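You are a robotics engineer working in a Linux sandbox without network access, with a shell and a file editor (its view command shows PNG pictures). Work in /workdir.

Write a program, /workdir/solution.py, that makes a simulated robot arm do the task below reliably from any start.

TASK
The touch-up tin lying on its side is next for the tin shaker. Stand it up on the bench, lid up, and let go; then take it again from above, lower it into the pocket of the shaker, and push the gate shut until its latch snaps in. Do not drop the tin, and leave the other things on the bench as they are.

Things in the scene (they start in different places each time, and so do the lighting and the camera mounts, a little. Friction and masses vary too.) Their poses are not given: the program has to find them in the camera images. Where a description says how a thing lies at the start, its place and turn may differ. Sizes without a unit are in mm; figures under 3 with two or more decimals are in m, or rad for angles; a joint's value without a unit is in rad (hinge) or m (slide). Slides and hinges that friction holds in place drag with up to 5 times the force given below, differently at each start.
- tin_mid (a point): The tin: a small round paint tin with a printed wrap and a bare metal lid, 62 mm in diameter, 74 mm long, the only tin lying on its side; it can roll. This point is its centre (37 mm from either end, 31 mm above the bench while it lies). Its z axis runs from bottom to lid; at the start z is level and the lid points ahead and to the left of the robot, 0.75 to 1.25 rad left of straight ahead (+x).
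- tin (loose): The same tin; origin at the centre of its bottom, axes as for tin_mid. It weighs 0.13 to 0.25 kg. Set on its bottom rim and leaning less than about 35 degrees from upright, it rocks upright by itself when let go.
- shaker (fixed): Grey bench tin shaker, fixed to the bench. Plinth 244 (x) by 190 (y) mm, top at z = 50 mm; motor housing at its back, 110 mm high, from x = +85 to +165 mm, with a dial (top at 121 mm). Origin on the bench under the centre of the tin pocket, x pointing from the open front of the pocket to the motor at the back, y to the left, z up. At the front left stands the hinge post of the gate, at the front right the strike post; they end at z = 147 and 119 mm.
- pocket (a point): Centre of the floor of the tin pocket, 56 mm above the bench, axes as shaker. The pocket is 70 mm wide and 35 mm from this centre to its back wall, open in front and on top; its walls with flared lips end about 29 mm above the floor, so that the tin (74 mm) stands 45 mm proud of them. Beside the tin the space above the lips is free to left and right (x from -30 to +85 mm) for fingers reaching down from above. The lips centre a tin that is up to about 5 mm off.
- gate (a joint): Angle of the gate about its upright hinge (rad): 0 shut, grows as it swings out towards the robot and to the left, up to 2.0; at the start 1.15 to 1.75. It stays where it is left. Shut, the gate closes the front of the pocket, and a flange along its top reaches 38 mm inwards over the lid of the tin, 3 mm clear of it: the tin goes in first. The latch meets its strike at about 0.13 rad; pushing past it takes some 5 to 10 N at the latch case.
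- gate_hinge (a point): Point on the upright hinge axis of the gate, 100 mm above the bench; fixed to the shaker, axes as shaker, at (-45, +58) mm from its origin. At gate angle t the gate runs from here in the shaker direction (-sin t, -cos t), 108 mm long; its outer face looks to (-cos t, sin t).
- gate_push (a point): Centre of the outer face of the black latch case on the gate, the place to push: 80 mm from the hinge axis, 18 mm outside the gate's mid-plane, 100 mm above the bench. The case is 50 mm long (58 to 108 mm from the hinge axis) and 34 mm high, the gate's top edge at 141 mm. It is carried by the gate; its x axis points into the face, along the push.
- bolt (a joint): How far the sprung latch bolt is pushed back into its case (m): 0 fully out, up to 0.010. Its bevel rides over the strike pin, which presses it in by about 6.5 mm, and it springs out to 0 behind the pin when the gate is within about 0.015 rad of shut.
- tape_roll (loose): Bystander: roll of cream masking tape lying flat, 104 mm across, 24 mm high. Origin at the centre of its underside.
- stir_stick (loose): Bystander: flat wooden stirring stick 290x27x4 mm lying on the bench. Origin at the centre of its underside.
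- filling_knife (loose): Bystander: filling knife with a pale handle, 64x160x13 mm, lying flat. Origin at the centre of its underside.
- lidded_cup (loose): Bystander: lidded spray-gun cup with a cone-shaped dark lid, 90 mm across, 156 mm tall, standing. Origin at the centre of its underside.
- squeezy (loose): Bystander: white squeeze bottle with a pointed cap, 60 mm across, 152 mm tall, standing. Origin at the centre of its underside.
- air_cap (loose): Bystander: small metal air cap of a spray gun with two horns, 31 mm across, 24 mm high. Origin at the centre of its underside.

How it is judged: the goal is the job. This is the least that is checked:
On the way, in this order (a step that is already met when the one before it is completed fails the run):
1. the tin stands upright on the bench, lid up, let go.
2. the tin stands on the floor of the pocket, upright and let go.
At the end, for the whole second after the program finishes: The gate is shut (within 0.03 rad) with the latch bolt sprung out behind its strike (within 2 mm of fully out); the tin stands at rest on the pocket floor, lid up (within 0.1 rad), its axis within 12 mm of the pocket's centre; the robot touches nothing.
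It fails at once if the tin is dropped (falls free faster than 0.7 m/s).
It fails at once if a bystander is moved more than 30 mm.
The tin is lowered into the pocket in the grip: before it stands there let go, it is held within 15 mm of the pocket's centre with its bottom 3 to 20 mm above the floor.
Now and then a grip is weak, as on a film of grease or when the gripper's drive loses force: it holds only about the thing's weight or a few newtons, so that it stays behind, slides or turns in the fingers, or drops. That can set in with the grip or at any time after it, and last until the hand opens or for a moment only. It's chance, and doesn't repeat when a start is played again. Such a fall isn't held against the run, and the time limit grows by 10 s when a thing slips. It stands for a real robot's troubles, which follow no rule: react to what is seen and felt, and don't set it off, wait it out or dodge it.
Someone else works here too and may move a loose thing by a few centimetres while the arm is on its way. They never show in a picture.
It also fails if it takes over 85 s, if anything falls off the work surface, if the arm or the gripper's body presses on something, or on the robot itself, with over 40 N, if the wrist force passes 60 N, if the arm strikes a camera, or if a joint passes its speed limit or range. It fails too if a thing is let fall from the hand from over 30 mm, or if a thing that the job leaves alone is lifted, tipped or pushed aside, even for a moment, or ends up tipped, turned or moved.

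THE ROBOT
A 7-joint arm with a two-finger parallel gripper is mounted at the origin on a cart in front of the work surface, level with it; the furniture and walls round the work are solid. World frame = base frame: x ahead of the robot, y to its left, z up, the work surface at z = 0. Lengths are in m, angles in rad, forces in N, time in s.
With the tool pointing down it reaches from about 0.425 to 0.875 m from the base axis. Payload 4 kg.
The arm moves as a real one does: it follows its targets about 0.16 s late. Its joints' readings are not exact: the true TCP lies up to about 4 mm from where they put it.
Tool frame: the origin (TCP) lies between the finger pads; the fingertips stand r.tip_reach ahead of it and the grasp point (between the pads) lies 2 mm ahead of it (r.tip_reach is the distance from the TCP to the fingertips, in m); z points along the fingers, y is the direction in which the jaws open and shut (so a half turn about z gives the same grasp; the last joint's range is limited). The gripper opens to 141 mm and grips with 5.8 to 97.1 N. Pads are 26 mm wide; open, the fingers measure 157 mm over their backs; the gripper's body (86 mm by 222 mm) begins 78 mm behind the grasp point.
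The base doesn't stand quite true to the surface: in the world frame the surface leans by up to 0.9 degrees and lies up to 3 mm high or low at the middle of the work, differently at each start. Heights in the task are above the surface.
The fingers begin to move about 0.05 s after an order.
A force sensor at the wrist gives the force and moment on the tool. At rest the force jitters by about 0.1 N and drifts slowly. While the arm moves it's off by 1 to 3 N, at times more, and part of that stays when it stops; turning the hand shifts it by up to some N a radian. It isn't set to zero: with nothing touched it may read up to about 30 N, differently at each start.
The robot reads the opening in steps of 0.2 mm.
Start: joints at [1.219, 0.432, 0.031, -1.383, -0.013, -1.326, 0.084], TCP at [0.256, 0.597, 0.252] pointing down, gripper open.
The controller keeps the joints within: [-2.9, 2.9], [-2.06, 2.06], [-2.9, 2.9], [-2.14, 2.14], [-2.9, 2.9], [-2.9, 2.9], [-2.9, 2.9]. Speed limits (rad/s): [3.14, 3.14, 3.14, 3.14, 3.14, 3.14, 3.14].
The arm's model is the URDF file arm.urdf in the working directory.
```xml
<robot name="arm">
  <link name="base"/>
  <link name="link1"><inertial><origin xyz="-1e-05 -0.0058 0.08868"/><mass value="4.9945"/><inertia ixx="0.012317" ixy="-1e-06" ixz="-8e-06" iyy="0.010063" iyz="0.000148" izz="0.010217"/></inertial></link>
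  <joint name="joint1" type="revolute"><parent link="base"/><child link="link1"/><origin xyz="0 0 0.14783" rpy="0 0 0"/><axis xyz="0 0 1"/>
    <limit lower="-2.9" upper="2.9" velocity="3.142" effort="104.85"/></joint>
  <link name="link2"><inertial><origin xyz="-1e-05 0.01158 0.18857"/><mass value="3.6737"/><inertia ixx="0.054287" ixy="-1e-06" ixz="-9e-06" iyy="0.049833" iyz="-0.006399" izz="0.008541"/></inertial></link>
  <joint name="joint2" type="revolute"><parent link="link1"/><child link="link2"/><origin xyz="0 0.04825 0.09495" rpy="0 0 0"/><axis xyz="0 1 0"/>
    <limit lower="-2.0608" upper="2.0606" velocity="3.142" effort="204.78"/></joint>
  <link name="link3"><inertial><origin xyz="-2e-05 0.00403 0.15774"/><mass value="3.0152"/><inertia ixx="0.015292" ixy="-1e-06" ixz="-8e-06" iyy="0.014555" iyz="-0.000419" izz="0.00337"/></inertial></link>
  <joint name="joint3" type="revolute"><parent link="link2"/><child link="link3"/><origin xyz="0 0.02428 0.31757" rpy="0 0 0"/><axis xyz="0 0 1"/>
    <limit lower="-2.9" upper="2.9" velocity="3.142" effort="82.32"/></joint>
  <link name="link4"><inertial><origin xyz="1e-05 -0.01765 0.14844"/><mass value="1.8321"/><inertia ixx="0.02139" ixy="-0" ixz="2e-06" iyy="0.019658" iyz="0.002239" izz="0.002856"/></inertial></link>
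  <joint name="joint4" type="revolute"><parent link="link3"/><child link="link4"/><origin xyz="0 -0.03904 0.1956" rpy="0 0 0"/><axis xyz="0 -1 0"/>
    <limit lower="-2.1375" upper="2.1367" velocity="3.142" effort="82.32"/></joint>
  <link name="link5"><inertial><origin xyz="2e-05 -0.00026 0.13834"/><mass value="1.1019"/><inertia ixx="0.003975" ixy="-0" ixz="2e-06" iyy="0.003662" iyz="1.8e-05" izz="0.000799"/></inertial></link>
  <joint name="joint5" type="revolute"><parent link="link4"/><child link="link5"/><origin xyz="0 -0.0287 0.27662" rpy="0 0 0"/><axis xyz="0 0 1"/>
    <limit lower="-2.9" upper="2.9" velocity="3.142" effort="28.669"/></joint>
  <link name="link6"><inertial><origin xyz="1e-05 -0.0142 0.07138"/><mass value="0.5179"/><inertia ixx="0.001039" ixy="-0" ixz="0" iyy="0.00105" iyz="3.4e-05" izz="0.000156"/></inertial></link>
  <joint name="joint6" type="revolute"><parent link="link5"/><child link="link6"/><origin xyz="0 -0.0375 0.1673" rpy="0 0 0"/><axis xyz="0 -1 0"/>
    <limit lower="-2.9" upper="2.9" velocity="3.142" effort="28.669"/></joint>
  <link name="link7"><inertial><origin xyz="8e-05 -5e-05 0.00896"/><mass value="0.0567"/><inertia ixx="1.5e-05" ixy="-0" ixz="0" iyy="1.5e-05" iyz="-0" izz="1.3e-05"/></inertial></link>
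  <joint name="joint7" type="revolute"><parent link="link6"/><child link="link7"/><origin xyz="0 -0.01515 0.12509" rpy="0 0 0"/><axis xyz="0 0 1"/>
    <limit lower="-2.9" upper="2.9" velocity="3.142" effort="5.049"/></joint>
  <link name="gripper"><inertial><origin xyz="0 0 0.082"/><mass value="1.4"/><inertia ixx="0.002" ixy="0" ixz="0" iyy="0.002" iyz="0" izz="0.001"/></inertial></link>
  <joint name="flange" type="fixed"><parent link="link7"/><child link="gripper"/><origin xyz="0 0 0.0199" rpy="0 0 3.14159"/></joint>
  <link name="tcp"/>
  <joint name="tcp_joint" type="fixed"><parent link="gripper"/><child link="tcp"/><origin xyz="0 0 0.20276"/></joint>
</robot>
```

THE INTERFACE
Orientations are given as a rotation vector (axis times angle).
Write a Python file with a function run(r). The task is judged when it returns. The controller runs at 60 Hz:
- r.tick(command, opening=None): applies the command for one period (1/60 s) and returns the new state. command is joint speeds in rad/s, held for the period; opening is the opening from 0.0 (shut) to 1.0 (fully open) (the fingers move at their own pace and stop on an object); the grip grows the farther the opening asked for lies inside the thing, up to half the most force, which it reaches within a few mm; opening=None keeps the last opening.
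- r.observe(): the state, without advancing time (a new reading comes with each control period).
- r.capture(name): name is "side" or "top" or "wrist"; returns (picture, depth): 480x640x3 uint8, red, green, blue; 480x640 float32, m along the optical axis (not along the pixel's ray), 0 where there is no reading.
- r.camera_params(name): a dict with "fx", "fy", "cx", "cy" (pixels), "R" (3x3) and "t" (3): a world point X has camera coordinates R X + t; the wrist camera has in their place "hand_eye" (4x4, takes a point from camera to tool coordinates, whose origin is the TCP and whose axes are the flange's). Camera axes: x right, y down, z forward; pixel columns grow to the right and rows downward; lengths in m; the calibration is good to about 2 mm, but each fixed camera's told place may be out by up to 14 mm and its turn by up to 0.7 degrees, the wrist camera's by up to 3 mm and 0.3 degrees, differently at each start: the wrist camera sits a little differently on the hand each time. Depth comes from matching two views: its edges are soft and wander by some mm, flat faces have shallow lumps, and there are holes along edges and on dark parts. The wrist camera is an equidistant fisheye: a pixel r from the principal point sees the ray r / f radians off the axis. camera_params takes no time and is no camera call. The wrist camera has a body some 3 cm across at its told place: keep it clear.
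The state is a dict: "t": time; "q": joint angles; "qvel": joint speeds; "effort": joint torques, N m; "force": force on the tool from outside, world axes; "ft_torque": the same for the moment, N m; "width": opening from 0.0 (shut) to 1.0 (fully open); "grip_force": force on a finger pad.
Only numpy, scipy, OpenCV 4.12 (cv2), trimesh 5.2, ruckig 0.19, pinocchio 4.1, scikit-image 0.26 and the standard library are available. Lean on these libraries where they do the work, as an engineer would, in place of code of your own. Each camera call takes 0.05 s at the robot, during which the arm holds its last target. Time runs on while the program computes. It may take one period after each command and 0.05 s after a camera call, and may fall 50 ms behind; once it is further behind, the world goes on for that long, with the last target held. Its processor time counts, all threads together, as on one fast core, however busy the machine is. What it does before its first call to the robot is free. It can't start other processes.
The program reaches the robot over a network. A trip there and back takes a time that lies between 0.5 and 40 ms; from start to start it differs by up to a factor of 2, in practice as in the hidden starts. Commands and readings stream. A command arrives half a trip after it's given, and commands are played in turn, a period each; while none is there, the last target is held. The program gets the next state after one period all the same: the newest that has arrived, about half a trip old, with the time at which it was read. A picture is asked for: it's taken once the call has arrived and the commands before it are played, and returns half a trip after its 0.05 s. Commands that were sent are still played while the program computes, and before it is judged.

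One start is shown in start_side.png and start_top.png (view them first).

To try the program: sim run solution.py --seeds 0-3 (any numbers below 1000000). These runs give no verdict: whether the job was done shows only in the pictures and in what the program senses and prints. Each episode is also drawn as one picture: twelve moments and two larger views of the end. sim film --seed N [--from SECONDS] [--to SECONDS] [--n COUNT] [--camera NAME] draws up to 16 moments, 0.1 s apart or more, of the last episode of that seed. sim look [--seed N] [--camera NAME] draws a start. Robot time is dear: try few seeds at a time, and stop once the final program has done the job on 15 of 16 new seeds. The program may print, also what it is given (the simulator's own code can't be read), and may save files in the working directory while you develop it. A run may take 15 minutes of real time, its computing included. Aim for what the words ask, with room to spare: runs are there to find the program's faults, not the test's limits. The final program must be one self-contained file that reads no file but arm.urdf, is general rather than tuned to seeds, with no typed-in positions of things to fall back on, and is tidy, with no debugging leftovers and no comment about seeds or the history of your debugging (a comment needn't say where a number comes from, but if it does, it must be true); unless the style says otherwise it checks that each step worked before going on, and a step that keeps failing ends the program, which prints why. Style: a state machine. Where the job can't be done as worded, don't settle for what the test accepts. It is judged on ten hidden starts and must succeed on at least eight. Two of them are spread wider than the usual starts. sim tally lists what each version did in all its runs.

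View /workdir/start_side.png

View /workdir/start_top.png

```bash
cd /workdir; ls -la; sim --help; cat arm.urdf | head -5; nproc; python -V
```

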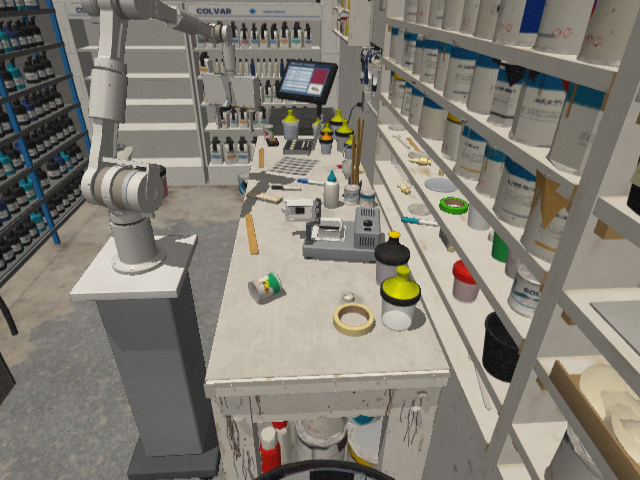

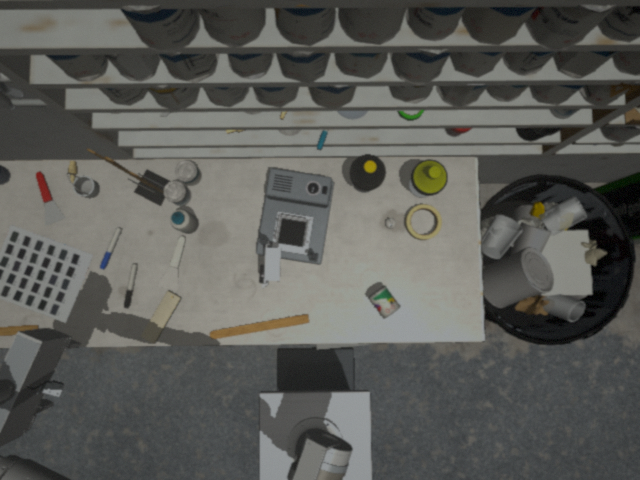

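```text
total 960
drwxr-xr-x  3 agent agent   4096 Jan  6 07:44 .
drwxr-xr-x 23 root  root    4096 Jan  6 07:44 ..
-rw-r--r--  1 agent agent   3473 Jan  1  1970 arm.urdf
drwxr-xr-x  2 agent agent   4096 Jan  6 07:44 pics
-rw-r--r--  1 agent agent 527898 Jan  1  1970 start_side.png
-rw-r--r--  1 agent agent 434894 Jan  1  1970 start_top.png
usage: sim [-h] {run,look,film,tally} ...

positional arguments:
  {run,look,film,tally}

options:
  -h, --help            show this help message and exit
<robot name="arm">
  <link name="base"/>
  <link name="link1"><inertial><origin xyz="-1e-05 -0.0058 0.08868"/><mass value="4.9945"/><inertia ixx="0.012317" ixy="-1e-06" ixz="-8e-06" iyy="0.010063" iyz="0.000148" izz="0.010217"/></inertial></link>
  <joint name="joint1" type="revolute"><parent link="base"/><child link="link1"/><origin xyz="0 0 0.14783" rpy="0 0 0"/><axis xyz="0 0 1"/>
    <limit lower="-2.9" upper="2.9" velocity="3.142" effort="104.85"/></joint>
4
Python 3.13.15
```

```bash
cd /workdir; for c in run look film tally; do sim $c --help; done; ls pics; for s in 1 2 3; do sim look --seed $s --camera top; done; sim look --seed 1 --camera wrist
```

```text
usage: sim run [-h] [--seeds SEEDS] [--film] program

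positional arguments:
  program

options:
  -h, --help     show this help message and exit
  --seeds SEEDS
  --film
usage: sim look [-h] [--seed SEED] [--camera CAMERA]

options:
  -h, --help       show this help message and exit
  --seed SEED
  --camera CAMERA
usage: sim film [-h] [--seed SEED] [--from START] [--to STOP] [--n N]
                [--camera CAMERA]

options:
  -h, --help       show this help message and exit
  --seed SEED
  --from START
  --to STOP
  --n N
  --camera CAMERA
usage: sim tally [-h] [program]

positional arguments:
  program

options:
  -h, --help  show this help message and exit
picture: /workdir/pics/look_1.png
picture: /workdir/pics/look_2.png
picture: /workdir/pics/look_3.png
picture: /workdir/pics/look_4.png
```

View /workdir/pics/look_1.png

View /workdir/pics/look_2.png

View /workdir/pics/look_3.png

View /workdir/pics/look_4.png

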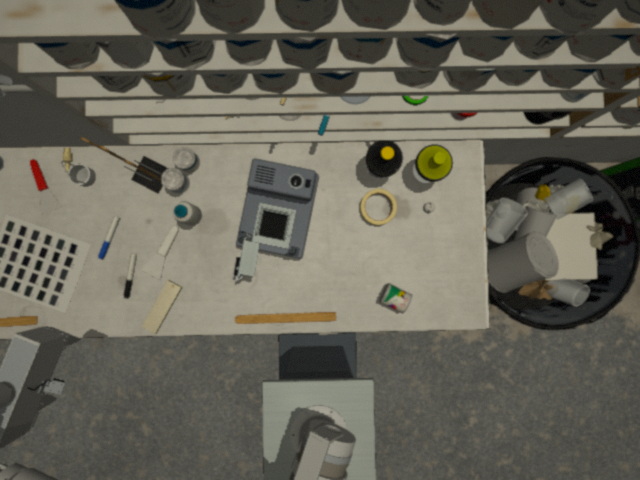

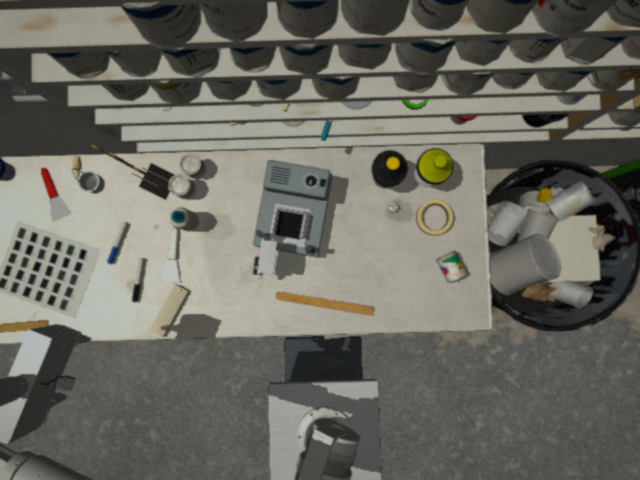

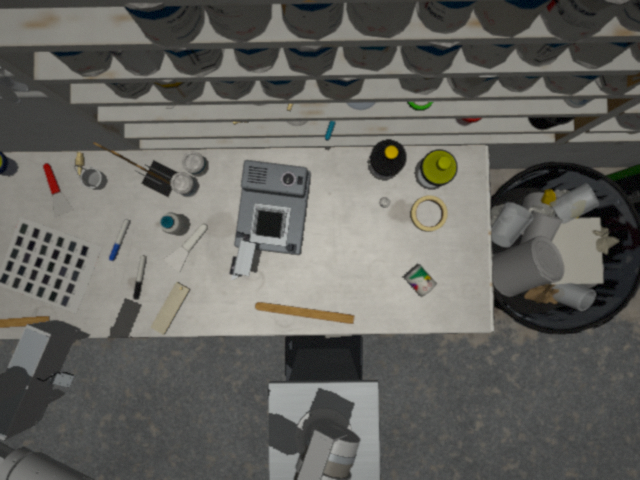

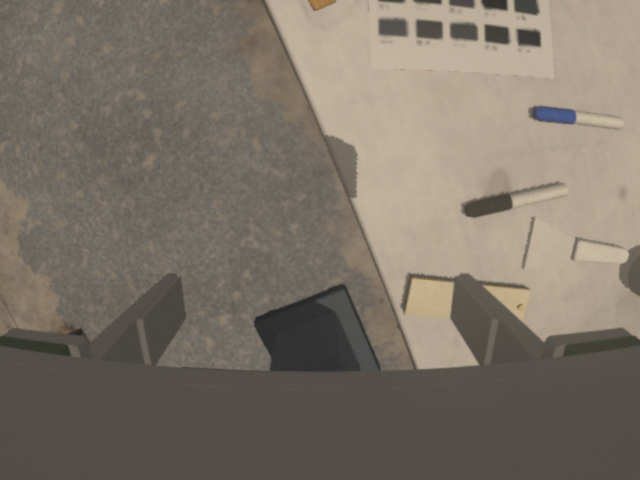

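```bash
cd /workdir; mkdir -p dev; cat > dev/grab.py <<'E'
import numpy as np, pickle, time
def run(r):
    d={'s':r.observe(),'tip':r.tip_reach}
    for n in ('top','side','wrist'):
        d[n]=(r.capture(n),r.camera_params(n))
    print(d['s'],r.tip_reach,[d[n][1] for n in ('top','side','wrist')], [a for a in dir(r) if a[0]!='_'])
    pickle.dump(d,open('/workdir/dev/g_%d.pkl'%(time.time()*1000%1e8),'wb'))
E
sim run dev/grab.py --seeds 0-1; ls dev; sim tally
```

```text
seed 0: ran (1.52 s)
  peaks (forces smoothed over 0.04 s; joint_speed as a share of its limit): {'wrist_N': 0.22, 'joint_speed': 0.0}
  printed:
    {'t': 0.0, 'q': array([ 1.22208271,  0.43250587,  0.03424539, -1.38820062, -0.01321274,
           -1.32375991,  0.08574307]), 'qvel': array([-0.00533337, -0.00063769,  0.00035948,  0.00046296,  0.00341119,
            0.00146891,  0.00070026]), 'effort': array([-9.84755350e-02, -4.44565567e+01, -1.92978028e+00,  1.47324377e+01,
           -1.63646590e+00, -1.43557762e-01,  2.03032011e-02]), 'force': array([ 2.8613207 ,  5.20100076, -8.69263715]), 'ft_torque': array([ 0.12176076, -0.16574264, -0.06093994]), 'grip_force': 0.0, 'width': 1.0006831767719897} 0.014 [{'fx': 484.09909578829183, 'fy': 484.09909578829183, 'cx': 320.2661090437554, 'cy': 246.40856686613105, 'R': array([[-0.00300251, -0.99996776, -0.00744677],
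           [-0.99833867,  0.00342595, -0.05751655],
           [ 0.05754021,  0.0072617 , -0.99831678]]), 't': array([0.0119829 , 0.56606841, 1.37446889])}, {'fx': 416.24727862077617, 'fy': 416.24727862077617, 'cx': 318.5333049269724, 'cy': 233.25776514618101, 'R': array([[ 0.99762374, -0.06340342, -0.02696057],
           [-0.05457644, -0.48840524, -0.87090857],
           [ 0.0420509 ,  0.87031048, -0.49070499]]), 't': array([-0.53333841,  0.09984926,  1.34191288])}, {'fx': 421.1241051828273, 'fy': 421.1241051828273, 'cx': 320.9532023249568, 'cy': 238.55113353590102, 'hand_eye': array([[ 2.46097958e-04, -9.64314017e-01, -2.64761053e-01,
             8.47019135e-02],
           [ 9.99999831e-01,  9.79570863e-05,  5.72729725e-04,
             6.91669874e-04],
           [-5.26356081e-04, -2.64761149e-01,  9.64313879e-01,
            -1.82453741e-01],
           [ 0.00000000e+00,  0.00000000e+00,  0.00000000e+00,
             1.00000000e+00]])}] ['IKError', 'camera_params', 'capture', 'observe', 'tick', 'tip_reach']
seed 1: ran (1.55 s)
  peaks (forces smoothed over 0.04 s; joint_speed as a share of its limit): {'wrist_N': 0.57, 'joint_speed': 0.0}
  printed:
    {'t': 0.0, 'q': array([ 1.22214146,  0.43254134,  0.03406126, -1.38343064, -0.013276  ,
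           -1.32669577,  0.0858134 ]), 'qvel': array([ 0.0114593 , -0.00024552,  0.00117917,  0.00079063,  0.00095959,
            0.00108671, -0.00062473]), 'effort': array([-8.64456825e-01, -4.40695575e+01, -2.13711214e+00,  1.89056896e+01,
           -1.57640083e+00, -4.61744823e-02,  1.98050960e-02]), 'force': array([ 0.69205876, -5.171062  , -2.2472555 ]), 'ft_torque': array([-0.05193127,  0.01219544, -0.06113343]), 'grip_force': 0.0, 'width': 1.0006831767719897} 0.014 [{'fx': 484.09909578829183, 'fy': 484.09909578829183, 'cx': 320.2661090437554, 'cy': 246.40856686613105, 'R': array([[-0.01900553, -0.99981791,  0.00171294],
           [-0.99958757,  0.0189642 , -0.02156477],
           [ 0.02152836, -0.00212209, -0.99976599]]), 't': array([0.01224479, 0.52258613, 1.38090495])}, {'fx': 416.24727862077617, 'fy': 416.24727862077617, 'cx': 318.5333049269724, 'cy': 233.25776514618101, 'R': array([[ 0.99853891, -0.0477853 , -0.02523096],
           [-0.0467286 , -0.5290889 , -0.8472788 ],
           [ 0.02713805,  0.84721986, -0.5305488 ]]), 't': array([-0.54275463,  0.06636973,  1.35877136])}, {'fx': 421.1241051828273, 'fy': 421.1241051828273, 'cx': 320.9532023249568, 'cy': 238.55113353590102, 'hand_eye': array([[ 2.46097958e-04, -9.64314017e-01, -2.64761053e-01,
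             8.47019676e-02],
           [ 9.99999831e-01,  9.79570863e-05,  5.72729725e-04,
             6.90790797e-04],
           [-5.26356081e-04, -2.64761149e-01,  9.64313879e-01,
            -1.82451720e-01],
           [ 0.00000000e+00,  0.00000000e+00,  0.00000000e+00,
             1.00000000e+00]])}] ['IKError', 'camera_params', 'capture', 'observe', 'tick', 'tip_reach']
2 run
g_21587449.pkl
g_21588323.pkl
grab.py
version 1, dev/grab.py: 2 runs, on seeds 0-1; peak wrist force 1 N, highest fall 0 mm, largest shift of a thing to be left alone 0 mm
The program as it stands hasn't run.
```

```bash
cd /workdir; cat > dev/v1.py <<'E'
import numpy as np,pickle,glob,cv2
import pinocchio as pin
f=sorted(glob.glob('dev/g_*.pkl'))[0]
d=pickle.load(open(f,'rb'))
m=pin.buildModelFromUrdf('arm.urdf');da=m.createData()
pin.framesForwardKinematics(m,da,d['s']['q']);print(da.oMf[m.getFrameId('tcp')])
for i in range(1,8):print(i,da.oMi[i].translation)
outs=[]
for n in('top','side'):
    (im,z),p=d[n]
    v,u=np.mgrid[:480,:640]
    P=np.stack([(u-p['cx'])/p['fx']*z,(v-p['cy'])/p['fy']*z,z],-1)
    W=(P-p['t'])@p['R']
    h=np.clip((W[...,2]+.02)/.2*255,0,255).astype('u1')
    c=cv2.applyColorMap(h,cv2.COLORMAP_TURBO);c[z==0]=0
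    outs.append(np.hstack([im[...,::-1],c]))
    if n=='top':
        for px in [(383,300),(292,232),(480,160),(480,340),(300,345),(300,160),(300,140),(300,100),(300,60),(300,20),(368,172),(430,177)]:print(px,W[px[1],px[0]])
        cv2.imwrite('dev/b.png',cv2.resize(np.hstack([im[140:360,230:490,::-1],c[140:360,230:490]]),None,fx=3,fy=3,interpolation=0))
(im,z),p=d['wrist']
c=cv2.applyColorMap(np.clip(z/.6*255,0,255).astype('u1'),cv2.COLORMAP_TURBO);c[z==0]=0
outs.append(np.hstack([im[...,::-1],c]))
cv2.imwrite('dev/a.png',np.vstack(outs))
E
python dev/v1.py
```

View /workdir/dev/a.png

View /workdir/dev/b.png

```text
  R =
    0.389711     0.920936  -0.00158378
    0.920937    -0.389712 -0.000356658
-0.000945678  -0.00131957    -0.999999
  p = 0.252267 0.598967 0.252254

1 [0.      0.      0.14783]
2 [-0.04534695  0.01648384  0.24278   ]
3 [-0.02268819  0.14988818  0.53110288]
4 [0.04240506 0.21475128 0.70813149]
5 [0.15259505 0.46101542 0.64064481]
6 [0.23841127 0.60377777 0.60002425]
7 [0.25262001 0.59904651 0.47491327]
(383, 300) [ 0.36886649 -0.17018863  0.03530059]
(292, 232) [0.56343076 0.08026622 0.04611487]
(480, 160) [ 0.76865798 -0.47233603 -0.02548329]
(480, 340) [ 0.07766382 -0.7607026  -0.94875301]
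(300, 345) [ 0.09605455  0.10070888 -0.80676263]
(300, 160) [ 0.77609977  0.05654631 -0.01338738]
(300, 140) [0.83064544 0.05489443 0.00315976]
(300, 100) [0.85580732 0.04327184 0.28132963]
(300, 60) [0.83298276 0.03234857 0.56372253]
(300, 20) [0.83931908 0.02709256 0.69179173]
(368, 172) [ 0.72877289 -0.13579296  0.03564796]
(430, 177) [ 0.70215026 -0.29648767  0.09308222]
```

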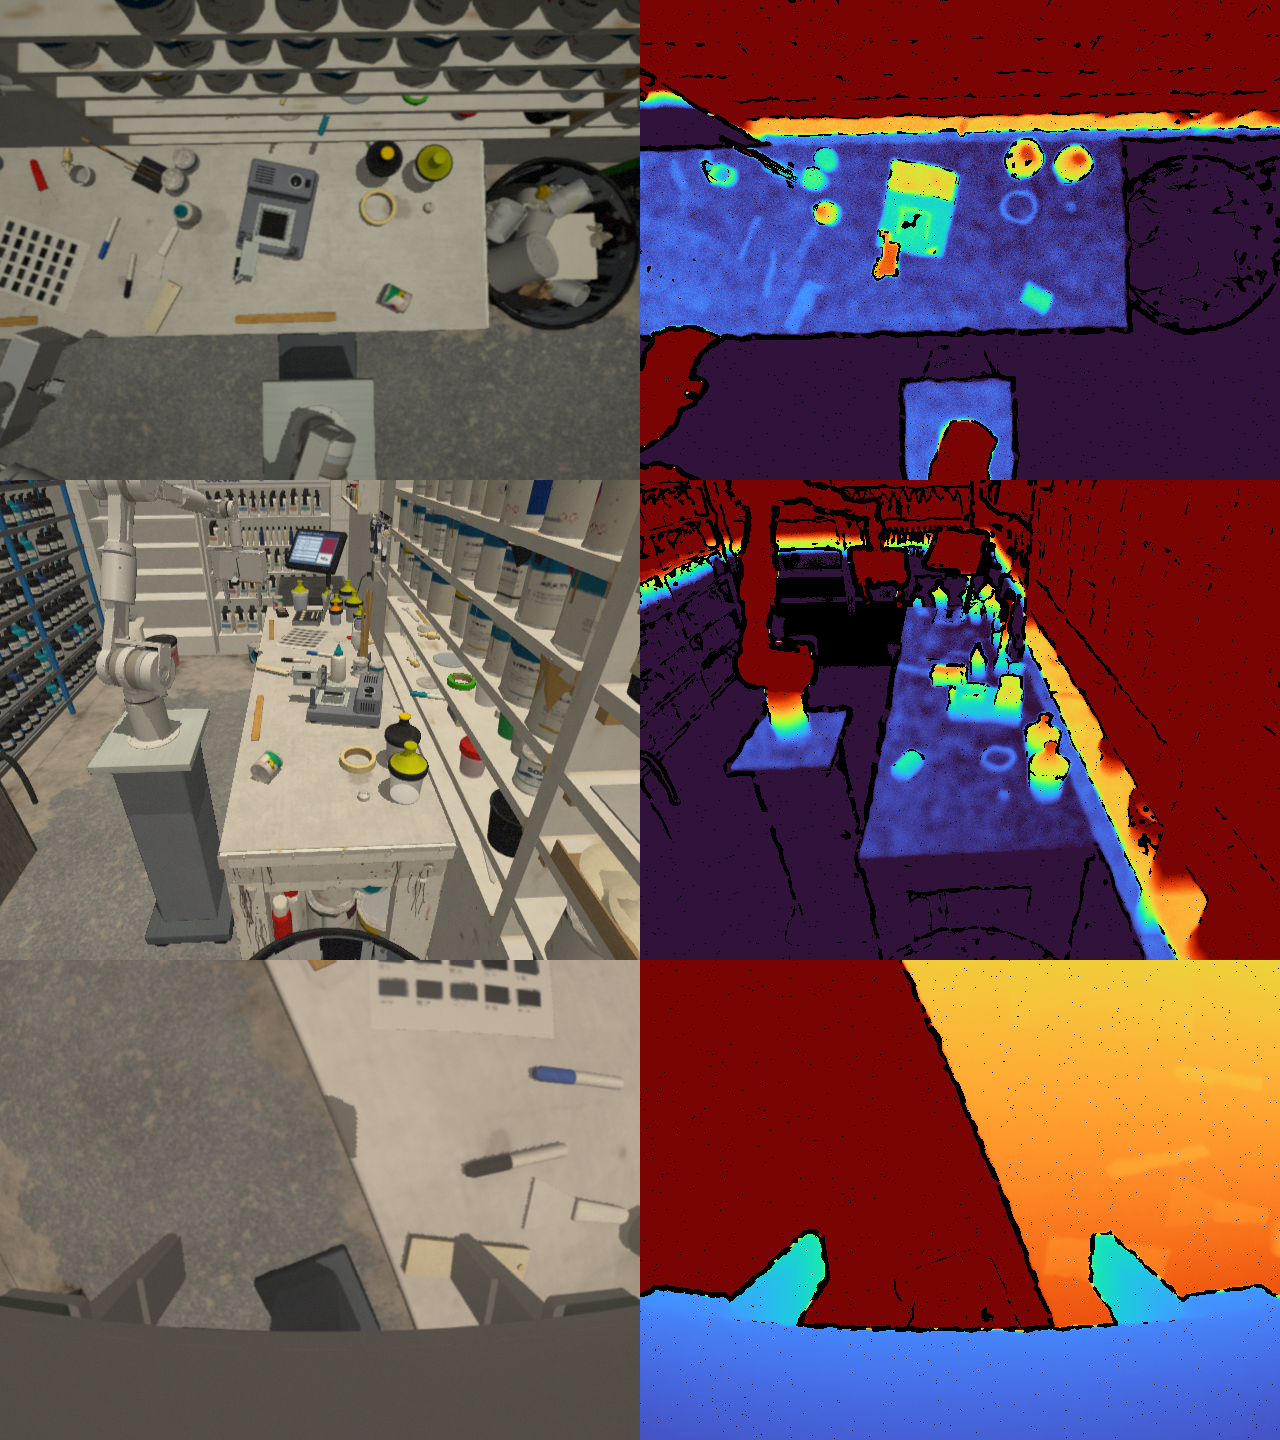

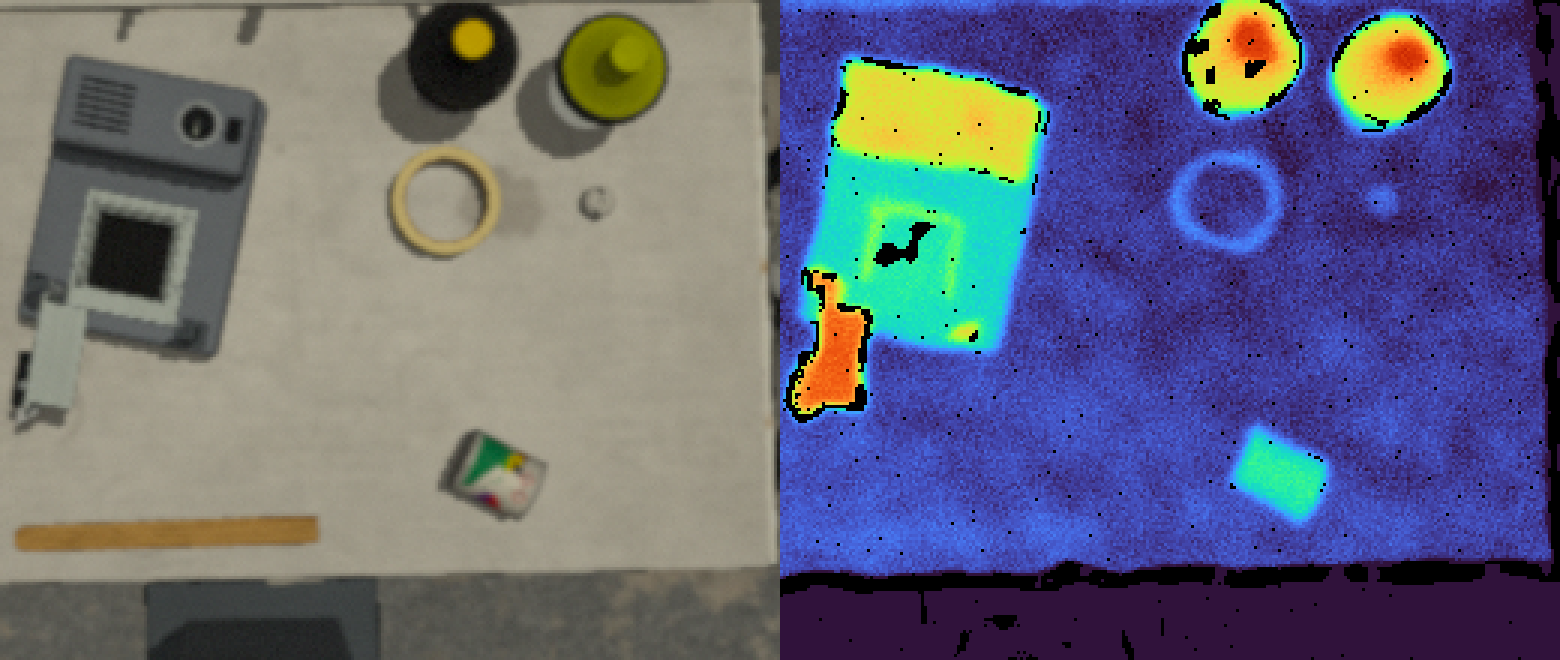

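```bash
cd /workdir; cat > dev/explore.py <<'E'
import numpy as np, pickle, time, cv2
import pinocchio as pin
from scipy.spatial.transform import Rotation as Ro
m=pin.buildModelFromUrdf('arm.urdf');da=m.createData();F=m.getFrameId('tcp')
def fk(q):
    pin.framesForwardKinematics(m,da,q);return da.oMf[F].homogeneous.copy()
def ik(T,q):
    q=q.copy()
    for i in range(200):
        C=fk(q);e=np.r_[T[:3,3]-C[:3,3],pin.log3(T[:3,:3]@C[:3,:3].T)]
        J=pin.computeFrameJacobian(m,da,q,F,pin.LOCAL_WORLD_ALIGNED)
        Ji=J.T@np.linalg.inv(J@J.T+1e-4*np.eye(6));n=np.zeros(7);n[2]=-.3*q[2]
        d=Ji@e+n-Ji@J@n;q+=d*min(1,.2/abs(d).max())
        q[3]=max(q[3],-2.1)
    assert np.linalg.norm(e)<2e-3,e
    return q
def pose(p,yaw,tilt=0):
    T=np.eye(4);T[:3,:3]=(Ro.from_euler('z',yaw)*Ro.from_euler('y',tilt)*Ro.from_euler('x',np.pi)).as_matrix();T[:3,3]=p;return T
def run(r):
    s=r.observe();qr=s['q'].copy();log=[];caps=[]
    def go(T,op=None,dur=None):
        nonlocal qr
        q=ik(T,qr);n=int(60*max(1.0,abs(q-qr).max()*1.3));q0=qr.copy()
        for i in range(1,n+41):
            u=min(1,i/n);qq=q0+(q-q0)*u**3*(10-15*u+6*u*u)
            s=r.tick((qq-qr)*60,op);qr=qq;log.append((qr,s))
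        print(np.round(qr,2),np.round(s['q']-qr,4),np.round(s['force'],1))
    def cap(n='wrist'):
        caps.append((n,r.capture(n),r.camera_params(n),r.observe()))
    cap('top');cap('side')
    (im,z),p=caps[0][1:3]
    v,u=np.mgrid[:480,:640]
    W=(np.stack([(u-p['cx'])/p['fx']*z,(v-p['cy'])/p['fy']*z,z],-1)-p['t'])@p['R']
    k=(W[...,2]>.035)&(W[...,2]<.09)&(W[...,0]>.28)&(W[...,0]<.56)&(W[...,1]<-.1)&(W[...,1]>-.45)
    tin=np.median(W[k],0)
    k=(W[...,2]>.035)&(W[...,2]<.075)&(W[...,0]>.4)&(W[...,0]<.7)&(W[...,1]<.22)&(W[...,1]>-.08)
    sh=np.median(W[k],0);print(tin,sh)
    go(pose([sh[0],sh[1],.26],0));cap()
    go(pose([sh[0]-.03,sh[1],.2],0));cap()
    go(pose([sh[0]-.08,sh[1],.2],0),0);cap();cap('side');cap('top')
    go(pose([sh[0]-.03,sh[1],.2],1.57),.6);cap()
    a=np.array([np.cos(1),np.sin(1),0]);t=np.r_[tin[:2],.031]
    go(pose(np.r_[tin[:2],.2],1),1);cap()
    go(pose(t+.1*(a*.57+[0,0,.82]),1,.6));cap();cap('side')
    go(pose(t+.1*(-a*.57+[0,0,.82])+[0,0,.03],1,-.6));cap();cap('side')
    go(pose(np.r_[tin[:2],.2],1));
    go(pose(np.r_[tin[:2],.2],-.5));cap()
    go(pose(t+.1*(-a*.57+[0,0,.82])+[0,0,.03],1-np.pi,.6));cap();cap('side')
    pickle.dump((caps,log),open('/workdir/dev/e_%d.pkl'%(time.time()*1000%1e8),'wb'))
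E
sim run dev/explore.py --seeds 0-1; ls dev pics
```

```text
seed 0: ran (22.62 s, 0.09 s of it while the program computed)
  peaks (forces smoothed over 0.04 s; joint_speed as a share of its limit): {'wrist_N': 4.32, 'joint_speed': 0.49}
  printed:
    [ 0.47237062 -0.24780249  0.06034165] [0.63145483 0.05825298 0.06068407]
    [ 0.17  0.4  -0.   -1.41 -0.   -1.33  0.17] [-0.0007 -0.0001 -0.0013  0.0049  0.0006 -0.0023 -0.0017] [ 4.6  4.1 -9.4]
    [ 0.18  0.38  0.   -1.58 -0.   -1.18  0.18] [-0.0031 -0.0001 -0.0036  0.005  -0.0002 -0.0024 -0.0016] [ 4.2  3.8 -8.8]
    [ 0.19  0.3  -0.   -1.71 -0.   -1.14  0.19] [-0.0031  0.     -0.0037  0.0049 -0.0003 -0.0023 -0.0016] [ 4.3  3.6 -8.7]
    [ 0.18  0.38  0.   -1.58 -0.   -1.18 -1.39] [-0.0031 -0.     -0.0036  0.0048 -0.0003 -0.0021 -0.0025] [ 1.6  5.6 -8.6]
    [-0.39  0.26 -0.   -1.76  0.   -1.13 -1.39] [-0.0016  0.0001 -0.0012  0.0051  0.0006 -0.0028 -0.0029] [ 3.1  5.3 -8.7]
    [ 0.01  0.54 -0.   -1.77 -0.52 -1.23 -0.71] [-0.0035 -0.0002 -0.0045  0.0049 -0.     -0.0017 -0.0013] [  3.2   4.7 -10.2]
    [-0.87  0.44  0.   -1.73  0.61 -1.24 -2.16] [ 0.0005  0.     -0.0034  0.0048 -0.0001 -0.0025 -0.0026] [ 2.8  5.1 -7.6]
    [-0.39  0.26 -0.   -1.76  0.   -1.13 -1.39] [-0.0035  0.0002 -0.003   0.0051  0.0004 -0.0043 -0.0006] [ 3.   5.4 -8.8]
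    [-0.39  0.26 -0.   -1.76  0.   -1.13  0.11] [-0.0031 -0.0003 -0.0036  0.0049 -0.     -0.0022 -0.0015] [ 4.6  2.4 -8.8]
    [-0.87  0.44 -0.   -1.73  0.61 -1.24  0.98] [-0.0014 -0.0002 -0.0021  0.0047 -0.0009 -0.0018 -0.0019] [  1.7   1.5 -10.1]
seed 1: ran (22.84 s)
  peaks (forces smoothed over 0.04 s; joint_speed as a share of its limit): {'wrist_N': 11.63, 'joint_speed': 0.48}
  printed:
    [ 0.37539969 -0.20688939  0.04976784] [0.59899155 0.11927466 0.04656355]
    [ 0.27  0.36 -0.   -1.48 -0.   -1.31  0.28] [-0.0032 -0.0002 -0.0009  0.0004  0.0006  0.0005 -0.0018] [-1.  -4.9 -2. ]
    [ 0.29  0.34 -0.   -1.64 -0.   -1.16  0.29] [-0.003  -0.0001 -0.0034  0.0002 -0.0002  0.0008 -0.0017] [-1.  -4.7 -2.3]
    [ 0.32  0.26 -0.   -1.76 -0.   -1.12  0.32] [-0.0028  0.     -0.0035  0.0002 -0.0002  0.0007 -0.0017] [-0.8 -5.  -1.8]
    [ 0.29  0.34  0.   -1.64 -0.   -1.16 -1.28] [-0.0031 -0.     -0.0034  0.     -0.0001  0.0008 -0.0025] [ 0.9 -4.6 -1.8]
    [-0.39  0.06 -0.   -1.99  0.   -1.09 -1.39] [-0.0005  0.0001  0.0003  0.0004 -0.      0.0005 -0.0011] [ 0.8 -5.2 -2.2]
    [ 0.09  0.4   0.   -2.02 -0.5  -1.17 -0.6 ] [-0.0024 -0.0003 -0.0034  0.0001  0.0002  0.0013 -0.0021] [ 1.1 -4.8 -2.1]
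    [-0.97  0.31 -0.   -1.94  0.59 -1.22 -2.27] [-0.0035 -0.0001 -0.0036 -0.     -0.0003  0.0005 -0.0021] [ 0.1 -5.4 -2.8]
    [-0.39  0.06  0.   -1.99  0.   -1.09 -1.39] [-0.0027  0.     -0.0027  0.0003  0.0004 -0.0004 -0.0013] [ 0.1 -5.1 -2.1]
    [-0.39  0.06 -0.   -1.99 -0.   -1.09  0.11] [-0.0034  0.     -0.0033  0.0001 -0.0002  0.0009 -0.0012] [-1.6 -4.8 -2.2]
    [-0.97  0.31 -0.   -1.94  0.59 -1.22  0.87] [-0.0022 -0.0003 -0.0011 -0.0001 -0.0006  0.0014 -0.0018] [-1.3 -3.  -2.2]
seed 0 drawn, picture: /workdir/pics/film_4_0.png
seed 1 drawn, picture: /workdir/pics/film_4_1.png
2 run
dev:
a.png
b.png
e_21701181.pkl
e_21702249.pkl
explore.py
g_21587449.pkl
g_21588323.pkl
grab.py
v1.py

pics:
film_4_0.png
film_4_1.png
look_1.png
look_2.png
look_3.png
look_4.png
```

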